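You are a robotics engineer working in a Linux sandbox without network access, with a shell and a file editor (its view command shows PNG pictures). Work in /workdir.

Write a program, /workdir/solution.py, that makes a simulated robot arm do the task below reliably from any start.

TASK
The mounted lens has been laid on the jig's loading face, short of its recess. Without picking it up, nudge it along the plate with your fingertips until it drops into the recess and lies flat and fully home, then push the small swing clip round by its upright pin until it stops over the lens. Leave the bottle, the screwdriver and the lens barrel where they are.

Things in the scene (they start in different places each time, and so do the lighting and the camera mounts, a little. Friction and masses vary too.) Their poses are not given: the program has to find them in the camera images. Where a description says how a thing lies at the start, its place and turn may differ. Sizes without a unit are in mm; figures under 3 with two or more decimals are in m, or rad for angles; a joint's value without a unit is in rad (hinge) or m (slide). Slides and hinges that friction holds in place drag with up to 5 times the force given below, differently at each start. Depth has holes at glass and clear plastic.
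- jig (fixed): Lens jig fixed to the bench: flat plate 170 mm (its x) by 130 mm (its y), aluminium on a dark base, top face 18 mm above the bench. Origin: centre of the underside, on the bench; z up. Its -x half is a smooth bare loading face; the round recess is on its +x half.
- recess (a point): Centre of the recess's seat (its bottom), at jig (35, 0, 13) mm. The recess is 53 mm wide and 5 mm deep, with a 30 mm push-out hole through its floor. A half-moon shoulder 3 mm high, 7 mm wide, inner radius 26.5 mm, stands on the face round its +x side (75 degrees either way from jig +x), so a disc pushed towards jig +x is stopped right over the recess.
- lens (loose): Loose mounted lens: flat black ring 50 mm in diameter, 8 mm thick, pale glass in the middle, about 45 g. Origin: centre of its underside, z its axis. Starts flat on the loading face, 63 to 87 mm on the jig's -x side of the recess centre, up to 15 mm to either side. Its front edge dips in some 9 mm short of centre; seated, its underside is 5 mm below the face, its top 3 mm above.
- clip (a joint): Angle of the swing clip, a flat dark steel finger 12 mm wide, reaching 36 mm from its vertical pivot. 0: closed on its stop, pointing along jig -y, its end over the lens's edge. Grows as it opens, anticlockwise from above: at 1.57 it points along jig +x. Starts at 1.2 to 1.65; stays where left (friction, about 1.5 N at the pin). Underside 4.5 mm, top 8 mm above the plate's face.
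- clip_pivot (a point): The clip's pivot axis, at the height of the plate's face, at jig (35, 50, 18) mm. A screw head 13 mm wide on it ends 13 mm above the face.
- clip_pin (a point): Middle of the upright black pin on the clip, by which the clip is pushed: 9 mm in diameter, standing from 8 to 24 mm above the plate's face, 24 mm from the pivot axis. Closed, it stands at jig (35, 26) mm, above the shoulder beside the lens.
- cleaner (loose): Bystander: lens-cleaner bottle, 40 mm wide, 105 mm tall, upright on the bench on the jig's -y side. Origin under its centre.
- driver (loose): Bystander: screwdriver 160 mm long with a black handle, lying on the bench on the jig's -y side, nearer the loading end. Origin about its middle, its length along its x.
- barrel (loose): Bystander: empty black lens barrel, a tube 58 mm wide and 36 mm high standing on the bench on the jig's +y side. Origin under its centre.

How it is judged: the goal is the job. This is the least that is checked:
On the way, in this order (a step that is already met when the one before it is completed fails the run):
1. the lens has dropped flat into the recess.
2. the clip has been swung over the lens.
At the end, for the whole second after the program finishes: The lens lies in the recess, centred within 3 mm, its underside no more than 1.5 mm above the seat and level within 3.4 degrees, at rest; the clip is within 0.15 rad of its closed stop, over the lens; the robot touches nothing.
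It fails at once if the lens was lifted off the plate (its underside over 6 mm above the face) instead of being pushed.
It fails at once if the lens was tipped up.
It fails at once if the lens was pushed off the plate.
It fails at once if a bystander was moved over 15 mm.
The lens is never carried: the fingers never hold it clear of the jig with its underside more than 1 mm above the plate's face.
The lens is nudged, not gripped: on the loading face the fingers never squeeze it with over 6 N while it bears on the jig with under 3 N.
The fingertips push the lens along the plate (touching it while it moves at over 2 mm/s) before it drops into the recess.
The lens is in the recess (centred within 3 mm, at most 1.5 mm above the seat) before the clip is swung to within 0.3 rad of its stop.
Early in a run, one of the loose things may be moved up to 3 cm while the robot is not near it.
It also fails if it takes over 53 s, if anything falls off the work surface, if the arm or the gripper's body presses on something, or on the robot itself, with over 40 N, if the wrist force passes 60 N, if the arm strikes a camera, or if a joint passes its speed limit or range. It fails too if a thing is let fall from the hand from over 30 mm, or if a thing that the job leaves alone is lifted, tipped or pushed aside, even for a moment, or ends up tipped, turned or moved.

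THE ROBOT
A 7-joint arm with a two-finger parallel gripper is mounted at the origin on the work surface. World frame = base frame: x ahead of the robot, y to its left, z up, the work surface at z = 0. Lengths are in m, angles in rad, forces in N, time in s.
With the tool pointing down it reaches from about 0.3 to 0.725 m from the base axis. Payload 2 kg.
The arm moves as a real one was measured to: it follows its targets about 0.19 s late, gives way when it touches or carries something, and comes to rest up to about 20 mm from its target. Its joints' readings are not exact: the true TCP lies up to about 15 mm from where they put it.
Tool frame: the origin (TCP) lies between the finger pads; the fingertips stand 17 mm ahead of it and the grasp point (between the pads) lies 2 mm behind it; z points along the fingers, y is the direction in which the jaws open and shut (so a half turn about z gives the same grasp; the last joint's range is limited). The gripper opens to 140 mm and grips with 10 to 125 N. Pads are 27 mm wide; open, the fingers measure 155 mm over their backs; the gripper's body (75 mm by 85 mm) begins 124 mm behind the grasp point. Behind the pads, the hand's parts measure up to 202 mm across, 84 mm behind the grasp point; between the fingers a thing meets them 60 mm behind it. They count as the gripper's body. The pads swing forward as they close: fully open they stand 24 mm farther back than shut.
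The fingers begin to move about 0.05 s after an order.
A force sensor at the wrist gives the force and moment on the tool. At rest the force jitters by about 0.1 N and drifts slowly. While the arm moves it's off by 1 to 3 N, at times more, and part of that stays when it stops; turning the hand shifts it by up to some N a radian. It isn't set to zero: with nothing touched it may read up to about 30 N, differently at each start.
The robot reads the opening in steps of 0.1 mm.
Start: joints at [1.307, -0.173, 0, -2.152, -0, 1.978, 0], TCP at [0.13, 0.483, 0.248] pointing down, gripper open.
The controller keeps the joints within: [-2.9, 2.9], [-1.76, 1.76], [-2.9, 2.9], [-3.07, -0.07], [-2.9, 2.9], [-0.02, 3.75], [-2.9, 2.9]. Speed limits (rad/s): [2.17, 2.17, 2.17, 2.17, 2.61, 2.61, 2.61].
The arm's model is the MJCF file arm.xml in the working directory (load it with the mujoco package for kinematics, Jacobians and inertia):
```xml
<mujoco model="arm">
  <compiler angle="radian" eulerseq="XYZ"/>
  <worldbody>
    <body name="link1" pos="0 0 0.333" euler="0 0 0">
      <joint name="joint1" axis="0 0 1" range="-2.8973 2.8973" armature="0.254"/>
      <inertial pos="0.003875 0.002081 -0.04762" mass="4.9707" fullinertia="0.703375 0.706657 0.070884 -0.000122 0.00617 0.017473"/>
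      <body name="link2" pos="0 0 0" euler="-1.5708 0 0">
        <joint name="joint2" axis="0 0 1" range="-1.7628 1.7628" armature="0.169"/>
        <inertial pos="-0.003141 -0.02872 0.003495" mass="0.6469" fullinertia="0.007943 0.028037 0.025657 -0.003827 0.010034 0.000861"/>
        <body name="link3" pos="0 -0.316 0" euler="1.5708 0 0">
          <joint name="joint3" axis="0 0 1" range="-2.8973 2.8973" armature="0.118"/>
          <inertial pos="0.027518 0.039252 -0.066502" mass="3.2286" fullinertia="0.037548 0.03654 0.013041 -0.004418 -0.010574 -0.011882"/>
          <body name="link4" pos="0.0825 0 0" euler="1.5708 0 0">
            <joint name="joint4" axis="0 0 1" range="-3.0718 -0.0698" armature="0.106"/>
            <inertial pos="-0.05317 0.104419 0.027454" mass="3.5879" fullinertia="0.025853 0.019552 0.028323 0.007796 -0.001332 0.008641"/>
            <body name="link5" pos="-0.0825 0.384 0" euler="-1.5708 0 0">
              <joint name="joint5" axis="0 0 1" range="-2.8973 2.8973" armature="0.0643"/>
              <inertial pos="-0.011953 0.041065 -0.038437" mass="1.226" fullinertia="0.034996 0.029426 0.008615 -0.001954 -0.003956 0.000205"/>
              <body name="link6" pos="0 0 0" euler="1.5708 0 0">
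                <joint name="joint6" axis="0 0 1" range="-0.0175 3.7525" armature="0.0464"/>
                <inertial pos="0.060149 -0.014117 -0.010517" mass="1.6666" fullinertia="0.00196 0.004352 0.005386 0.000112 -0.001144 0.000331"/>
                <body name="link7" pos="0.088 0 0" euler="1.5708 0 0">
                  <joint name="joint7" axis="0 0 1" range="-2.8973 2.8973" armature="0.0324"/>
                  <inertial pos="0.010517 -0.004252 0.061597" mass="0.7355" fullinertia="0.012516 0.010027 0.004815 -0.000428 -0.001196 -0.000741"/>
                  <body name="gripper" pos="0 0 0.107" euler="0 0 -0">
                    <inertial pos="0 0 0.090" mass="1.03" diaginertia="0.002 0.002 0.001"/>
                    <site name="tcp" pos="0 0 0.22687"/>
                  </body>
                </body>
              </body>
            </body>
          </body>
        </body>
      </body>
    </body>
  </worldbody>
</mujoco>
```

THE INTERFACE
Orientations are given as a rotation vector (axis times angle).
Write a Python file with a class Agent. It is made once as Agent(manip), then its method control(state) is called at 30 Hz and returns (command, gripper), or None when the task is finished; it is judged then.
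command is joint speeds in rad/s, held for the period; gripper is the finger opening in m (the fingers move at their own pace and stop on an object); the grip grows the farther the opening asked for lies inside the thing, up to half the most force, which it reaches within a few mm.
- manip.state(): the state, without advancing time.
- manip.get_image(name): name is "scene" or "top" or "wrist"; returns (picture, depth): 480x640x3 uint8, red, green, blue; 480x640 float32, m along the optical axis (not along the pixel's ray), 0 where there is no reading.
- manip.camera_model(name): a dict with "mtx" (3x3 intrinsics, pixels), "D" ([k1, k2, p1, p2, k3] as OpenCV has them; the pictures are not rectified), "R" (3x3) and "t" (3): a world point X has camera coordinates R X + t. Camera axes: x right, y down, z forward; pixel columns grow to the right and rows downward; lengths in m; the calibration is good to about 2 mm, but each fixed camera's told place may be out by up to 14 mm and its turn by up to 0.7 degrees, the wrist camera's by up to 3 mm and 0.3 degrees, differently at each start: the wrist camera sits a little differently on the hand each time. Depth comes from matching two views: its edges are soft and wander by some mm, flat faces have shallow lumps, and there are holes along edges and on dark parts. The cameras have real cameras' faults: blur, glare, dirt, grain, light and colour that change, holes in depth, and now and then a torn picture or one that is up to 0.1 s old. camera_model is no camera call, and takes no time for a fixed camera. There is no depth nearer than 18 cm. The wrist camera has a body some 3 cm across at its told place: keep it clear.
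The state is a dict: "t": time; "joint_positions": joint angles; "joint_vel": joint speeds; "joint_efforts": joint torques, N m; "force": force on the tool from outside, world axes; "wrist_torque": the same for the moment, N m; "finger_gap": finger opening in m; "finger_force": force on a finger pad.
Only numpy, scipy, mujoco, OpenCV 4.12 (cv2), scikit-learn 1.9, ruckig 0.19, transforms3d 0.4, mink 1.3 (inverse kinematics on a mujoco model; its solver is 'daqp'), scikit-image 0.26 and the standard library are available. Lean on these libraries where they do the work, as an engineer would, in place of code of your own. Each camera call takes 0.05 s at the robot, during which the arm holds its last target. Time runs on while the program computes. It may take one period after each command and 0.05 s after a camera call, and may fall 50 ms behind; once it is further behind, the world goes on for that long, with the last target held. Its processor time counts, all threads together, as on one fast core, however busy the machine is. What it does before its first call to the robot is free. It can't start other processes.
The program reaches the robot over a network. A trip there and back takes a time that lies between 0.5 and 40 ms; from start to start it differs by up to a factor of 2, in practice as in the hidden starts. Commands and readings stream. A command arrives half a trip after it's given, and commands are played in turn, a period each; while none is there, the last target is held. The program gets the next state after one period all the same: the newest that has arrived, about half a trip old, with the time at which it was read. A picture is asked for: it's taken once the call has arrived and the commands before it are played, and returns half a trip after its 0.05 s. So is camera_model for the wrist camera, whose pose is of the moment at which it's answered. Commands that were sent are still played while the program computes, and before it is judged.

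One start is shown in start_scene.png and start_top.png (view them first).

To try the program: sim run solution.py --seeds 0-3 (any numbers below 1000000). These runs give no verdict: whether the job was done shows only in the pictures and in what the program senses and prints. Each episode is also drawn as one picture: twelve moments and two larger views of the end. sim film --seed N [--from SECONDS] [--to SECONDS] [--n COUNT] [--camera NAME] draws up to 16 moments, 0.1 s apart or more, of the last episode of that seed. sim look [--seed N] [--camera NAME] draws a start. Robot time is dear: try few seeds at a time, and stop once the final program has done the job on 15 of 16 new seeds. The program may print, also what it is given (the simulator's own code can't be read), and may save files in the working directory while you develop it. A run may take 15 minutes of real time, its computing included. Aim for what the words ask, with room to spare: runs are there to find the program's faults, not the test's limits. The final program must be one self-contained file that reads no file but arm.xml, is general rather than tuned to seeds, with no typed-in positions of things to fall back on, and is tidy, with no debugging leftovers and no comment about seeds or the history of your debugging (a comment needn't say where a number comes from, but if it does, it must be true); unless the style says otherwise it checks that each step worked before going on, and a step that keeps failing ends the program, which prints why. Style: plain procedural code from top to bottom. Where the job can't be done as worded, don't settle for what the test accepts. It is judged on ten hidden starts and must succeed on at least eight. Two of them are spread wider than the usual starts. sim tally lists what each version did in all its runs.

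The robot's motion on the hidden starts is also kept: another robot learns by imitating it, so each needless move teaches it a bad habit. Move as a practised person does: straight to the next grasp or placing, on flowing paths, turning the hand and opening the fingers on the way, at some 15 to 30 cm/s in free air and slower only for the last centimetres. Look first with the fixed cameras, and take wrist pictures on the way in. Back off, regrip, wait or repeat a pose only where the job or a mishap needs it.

View /workdir/start_scene.png

View /workdir/start_top.png

```bash
cd /workdir; ls -la; sim --help; sim run --help; sim look --help; sim film --help; nproc; python -V
```

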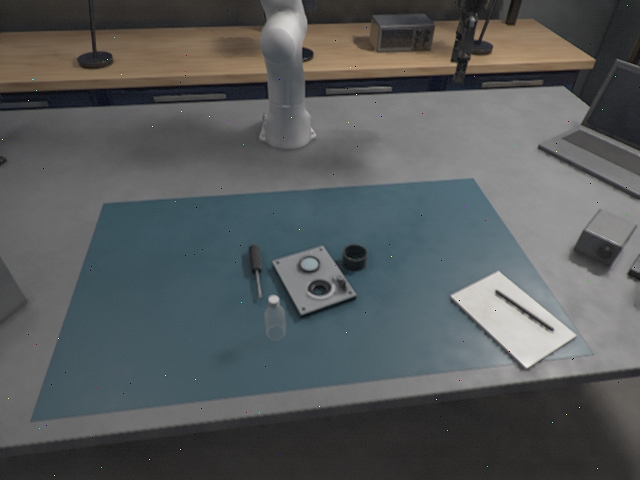

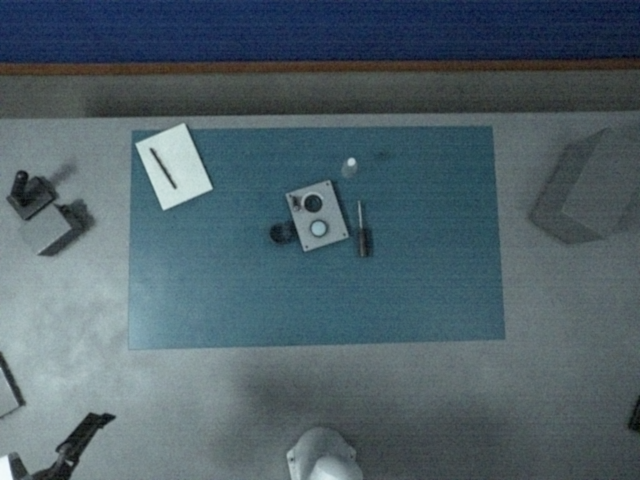

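```text
total 768
drwxr-xr-x  3 agent agent   4096 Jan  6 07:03 .
drwxr-xr-x 23 root  root    4096 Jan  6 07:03 ..
-rw-r--r--  1 agent agent   2535 Jan  1  1970 arm.xml
drwxr-xr-x  2 agent agent   4096 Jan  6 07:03 pics
-rw-r--r--  1 agent agent 372282 Jan  1  1970 start_scene.png
-rw-r--r--  1 agent agent 394392 Jan  1  1970 start_top.png
usage: sim [-h] {run,look,film,tally} ...

positional arguments:
  {run,look,film,tally}

options:
  -h, --help            show this help message and exit
usage: sim run [-h] [--seeds SEEDS] [--film] program

positional arguments:
  program

options:
  -h, --help     show this help message and exit
  --seeds SEEDS
  --film
usage: sim look [-h] [--seed SEED] [--camera CAMERA]

options:
  -h, --help       show this help message and exit
  --seed SEED
  --camera CAMERA
usage: sim film [-h] [--seed SEED] [--from START] [--to STOP] [--n N]
                [--camera CAMERA]

options:
  -h, --help       show this help message and exit
  --seed SEED
  --from START
  --to STOP
  --n N
  --camera CAMERA
4
Python 3.13.15
```

```bash
cd /workdir; mkdir -p dev; cat > dev/grab.py <<'E'
import numpy as np, pickle, time, os
class Agent:
    def __init__(s, m):
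        s.m=m
    def control(s, st):
        d={'state':st}
        for n in ['top','scene','wrist']:
            d[n]=(s.m.get_image(n), s.m.camera_model(n))
        k=len([f for f in os.listdir('/workdir/dev') if f.startswith('start')])
        pickle.dump(d,open(f'/workdir/dev/start{k}.pkl','wb'))
        print(k, st, s.m.state()['t'])
        if k==0:
            for n in ['top','scene','wrist']: print(n,d[n][1])
        return None
E
time sim run dev/grab.py --seeds 0; ls pics dev; sim look --seed 0 --camera wrist
```

```text
seed 0: ran (1.48 s)
  peaks (forces smoothed over 0.04 s; joint_speed as a share of its limit): {'wrist_N': 0.04, 'joint_speed': 0.0}
  printed:
    0 {'t': 0.0, 'joint_positions': array([ 1.30699106e+00, -1.73839831e-01,  1.73663185e-05, -2.15486937e+00,
           -2.69770518e-07,  1.97852828e+00,  1.68872459e-05]), 'joint_vel': array([-0.00082416, -0.00053562, -0.00084959, -0.00045172,  0.00020207,
            0.00099814,  0.00029692]), 'joint_efforts': array([-1.24056550e-02, -2.55186411e+01, -1.95940272e-01,  2.42576401e+01,
            6.51887162e-01,  2.64206850e+00,  3.29513893e-02]), 'force': array([  3.74141429,   7.26113124, -12.16686826]), 'wrist_torque': array([ 0.18484628, -0.23532287, -0.08563406]), 'finger_force': 0.0, 'finger_gap': 0.140026} 0.1833
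    top {'mtx': array([[423.28,   0.  , 319.5 ],
           [  0.  , 423.28, 239.5 ],
           [  0.  ,   0.  ,   1.  ]]), 'D': array([-0.05,  0.06,  0.  ,  0.  ,  0.  ]), 'R': array([[-0.01303564, -0.99991399,  0.00144481],
           [-0.99651916,  0.01287238, -0.08236423],
           [ 0.08233855, -0.00251345, -0.99660125]]), 't': array([0.00314873, 0.57265351, 1.14920922])}
    scene {'mtx': array([[461.38,   0.  , 319.5 ],
           [  0.  , 461.38, 239.5 ],
           [  0.  ,   0.  ,   1.  ]]), 'D': array([-0.,  0.,  0.,  0.,  0.]), 'R': array([[ 0.13418361,  0.99090633,  0.00996994],
           [ 0.67116616, -0.08347481, -0.73659211],
           [-0.72906155,  0.10553007, -0.67626375]]), 't': array([-0.08612371, -0.32782034,  1.50157216])}
    wrist {'mtx': array([[392.58,   0.  , 317.41],
           [  0.  , 391.55, 242.84],
           [  0.  ,   0.  ,   1.  ]]), 'D': array([-5.113e-02,  5.475e-02, -3.000e-05,  4.200e-04, -1.768e-02]), 'R': array([[-9.65658161e-01,  2.59815380e-01,  5.32759533e-04],
           [ 2.53828796e-01,  9.42966140e-01,  2.15373631e-01],
           [ 5.54550076e-02,  2.08112534e-01, -9.76531574e-01]]), 't': array([ 0.01782023, -0.51388077,  0.35183403])}
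1 run
dev:
grab.py
start0.pkl

pics:
picture: /workdir/pics/look_1.png

real	0m6.109s
user	0m0.031s
sys	0m0.008s
```

```bash
cd /workdir; sim run dev/grab.py --seeds 1-7 | grep -v '^   '; cat > dev/v.py <<'E'
import pickle,numpy as np,cv2,mujoco
np.set_printoptions(precision=4,suppress=True)
m=mujoco.MjModel.from_xml_path('arm.xml');d=mujoco.MjData(m)
ims=[]
for k in range(8):
    D=pickle.load(open(f'dev/start{k}.pkl','rb'))
    d.qpos[:]=D['state']['joint_positions'];mujoco.mj_kinematics(m,d)
    R=d.site_xmat[0].reshape(3,3);p=d.site_xpos[0]
    c=D['wrist'][1];C=-c['R'].T@c['t']
    print(p,R.T@(C-p), [ -D[n][1]['R'].T@D[n][1]['t'] for n in ('top','scene')])
    if k==0: print(R,R.T@c['R'].T)
    ims.append(np.hstack([D['top'][0][0],D['scene'][0][0]]))
cv2.imwrite('dev/a.png',np.vstack([np.hstack(ims[i:i+2]) for i in range(0,8,2)])[...,::-1])
E
python dev/v.py
```

View /workdir/dev/a.png

View /workdir/pics/look_1.png

```text
seed 1: ran (1.47 s)
  peaks (forces smoothed over 0.04 s; joint_speed as a share of its limit): {'wrist_N': 0.04, 'joint_speed': 0.0}
  printed:
seed 2: ran (1.5 s)
  peaks (forces smoothed over 0.04 s; joint_speed as a share of its limit): {'wrist_N': 0.04, 'joint_speed': 0.0}
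  printed:
seed 3: ran (1.48 s)
  peaks (forces smoothed over 0.04 s; joint_speed as a share of its limit): {'wrist_N': 0.04, 'joint_speed': 0.0}
  printed:
seed 4: ran (1.48 s)
  peaks (forces smoothed over 0.04 s; joint_speed as a share of its limit): {'wrist_N': 0.04, 'joint_speed': 0.0}
  printed:
seed 5: ran (1.47 s)
  peaks (forces smoothed over 0.04 s; joint_speed as a share of its limit): {'wrist_N': 0.04, 'joint_speed': 0.0}
  printed:
seed 6: ran (1.49 s)
  peaks (forces smoothed over 0.04 s; joint_speed as a share of its limit): {'wrist_N': 0.04, 'joint_speed': 0.0}
  printed:
seed 7: ran (1.49 s)
  peaks (forces smoothed over 0.04 s; joint_speed as a share of its limit): {'wrist_N': 0.04, 'joint_speed': 0.0}
  printed:
7 run
[0.1301 0.4816 0.2469] [-0.0733  0.0177 -0.2071] [array([ 0.4761, -0.0013,  1.1925]), array([ 1.3263, -0.1005,  0.7748])]
[[ 0.2608  0.9654 -0.0007]
 [ 0.9654 -0.2608 -0.0024]
 [-0.0025 -0.     -1.    ]] [[-0.001   0.976   0.2178]
 [-1.     -0.0008 -0.0007]
 [-0.0005 -0.2178  0.976 ]]
[0.1301 0.4816 0.2469] [-0.0733  0.0177 -0.2071] [array([0.4671, 0.0254, 1.2214]), array([ 1.3431, -0.0879,  0.7527])]
[0.1301 0.4816 0.2469] [-0.0733  0.0177 -0.2071] [array([0.4792, 0.0091, 1.2206]), array([ 1.3449, -0.1015,  0.7545])]
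[0.1301 0.4816 0.2469] [-0.0733  0.0177 -0.2071] [array([ 0.4514, -0.002 ,  1.2071]), array([ 1.3416, -0.0789,  0.761 ])]
[0.1301 0.4816 0.2469] [-0.0733  0.0177 -0.2071] [array([0.4487, 0.0123, 1.2072]), array([ 1.3326, -0.1196,  0.7288])]
[0.1301 0.4816 0.2469] [-0.0733  0.0176 -0.2071] [array([ 0.4864, -0.0025,  1.2052]), array([ 1.3299, -0.0995,  0.7663])]
[0.1301 0.4815 0.2469] [-0.0733  0.0177 -0.2071] [array([0.4628, 0.0215, 1.1971]), array([ 1.3365, -0.1076,  0.7574])]
[0.1301 0.4815 0.2469] [-0.0733  0.0176 -0.2071] [array([ 0.4435, -0.0014,  1.1933]), array([ 1.3184, -0.1111,  0.7308])]
```

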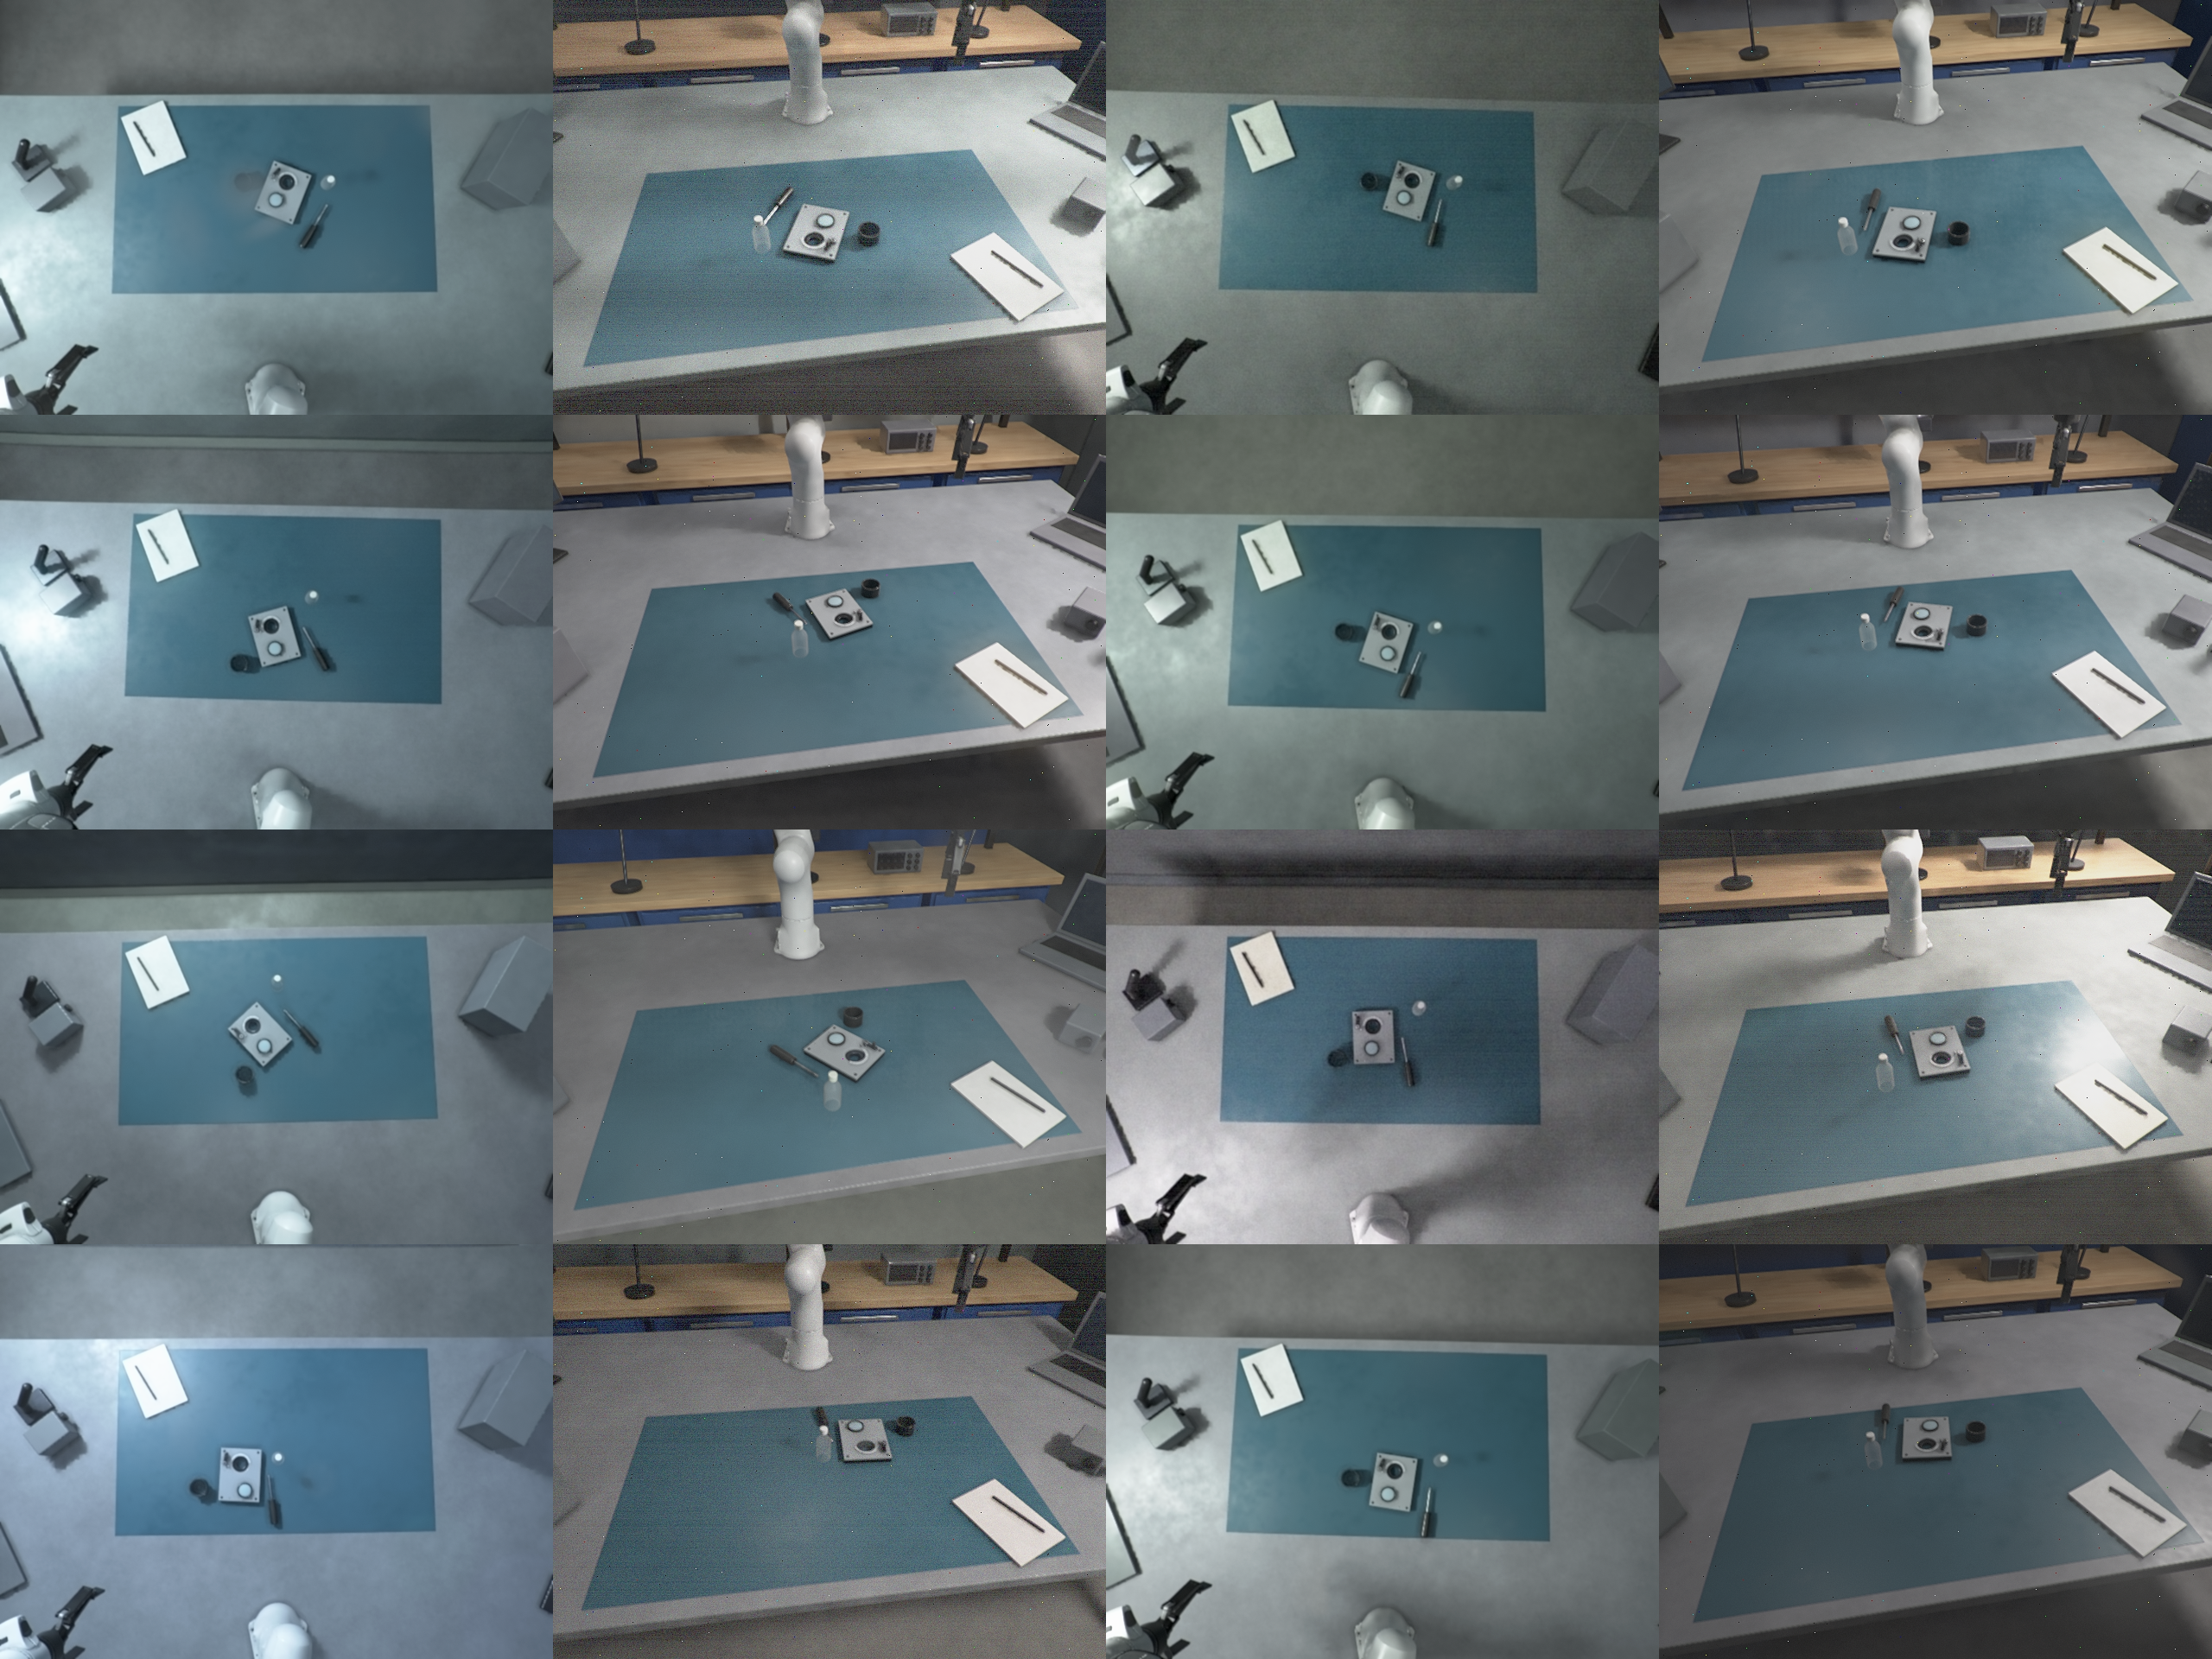

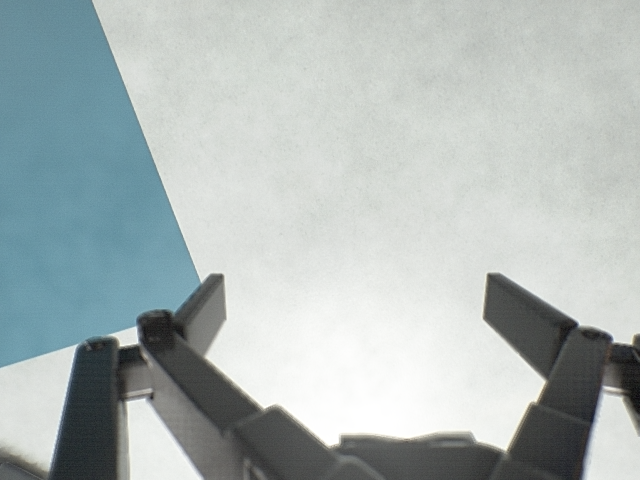

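```bash
cd /workdir; cat > dev/v2.py <<'E'
import pickle,numpy as np,cv2
def ortho(img,c,xs,ys,z,interp=cv2.INTER_LINEAR):
    X,Y=np.meshgrid(xs,ys);P=np.stack([X,Y,np.full_like(X,z)],-1).reshape(-1,3)
    uv=cv2.projectPoints(P,cv2.Rodrigues(c['R'])[0],c['t'],c['mtx'],c['D'])[0].reshape(*X.shape,2).astype('f4')
    return cv2.remap(img,uv,None,interp)
rows=[]
for k in range(8):
    D=pickle.load(open(f'dev/start{k}.pkl','rb'))
    (im,dp),c=D['top']
    v,u=np.mgrid[:480,:640]
    n=cv2.undistortPoints(np.stack([u,v],-1).reshape(-1,1,2).astype('f4'),c['mtx'],c['D']).reshape(480,640,2)
    P=(np.dstack([n*dp[...,None],dp])-c['t'])@c['R']
    h=np.where(dp>0,P[...,2],np.nan).astype('f4')
    xs=np.arange(.28,.78,.001);ys=np.arange(.25,-.25,-.001)
    o=ortho(im,c,xs,ys,.018);hh=ortho(h,c,xs,ys,.018,cv2.INTER_NEAREST)
    print(np.nanmedian(hh));hh-=np.nanmedian(hh)
    hc=cv2.applyColorMap(np.clip(np.nan_to_num(hh)*4000+60,0,255).astype('u1'),cv2.COLORMAP_JET);hc[np.isnan(hh)]=0
    rows.append(np.vstack([o[...,::-1],hc]))
cv2.imwrite('dev/a.png',np.vstack([np.hstack(rows[:4]),np.hstack(rows[4:])]))
E
python dev/v2.py
```

View /workdir/dev/a.png

```text
0.00787298
0.011735922
0.009134219
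-0.013799048
-0.008506429
0.0033528649
-0.0087555675
-0.0014924853
```

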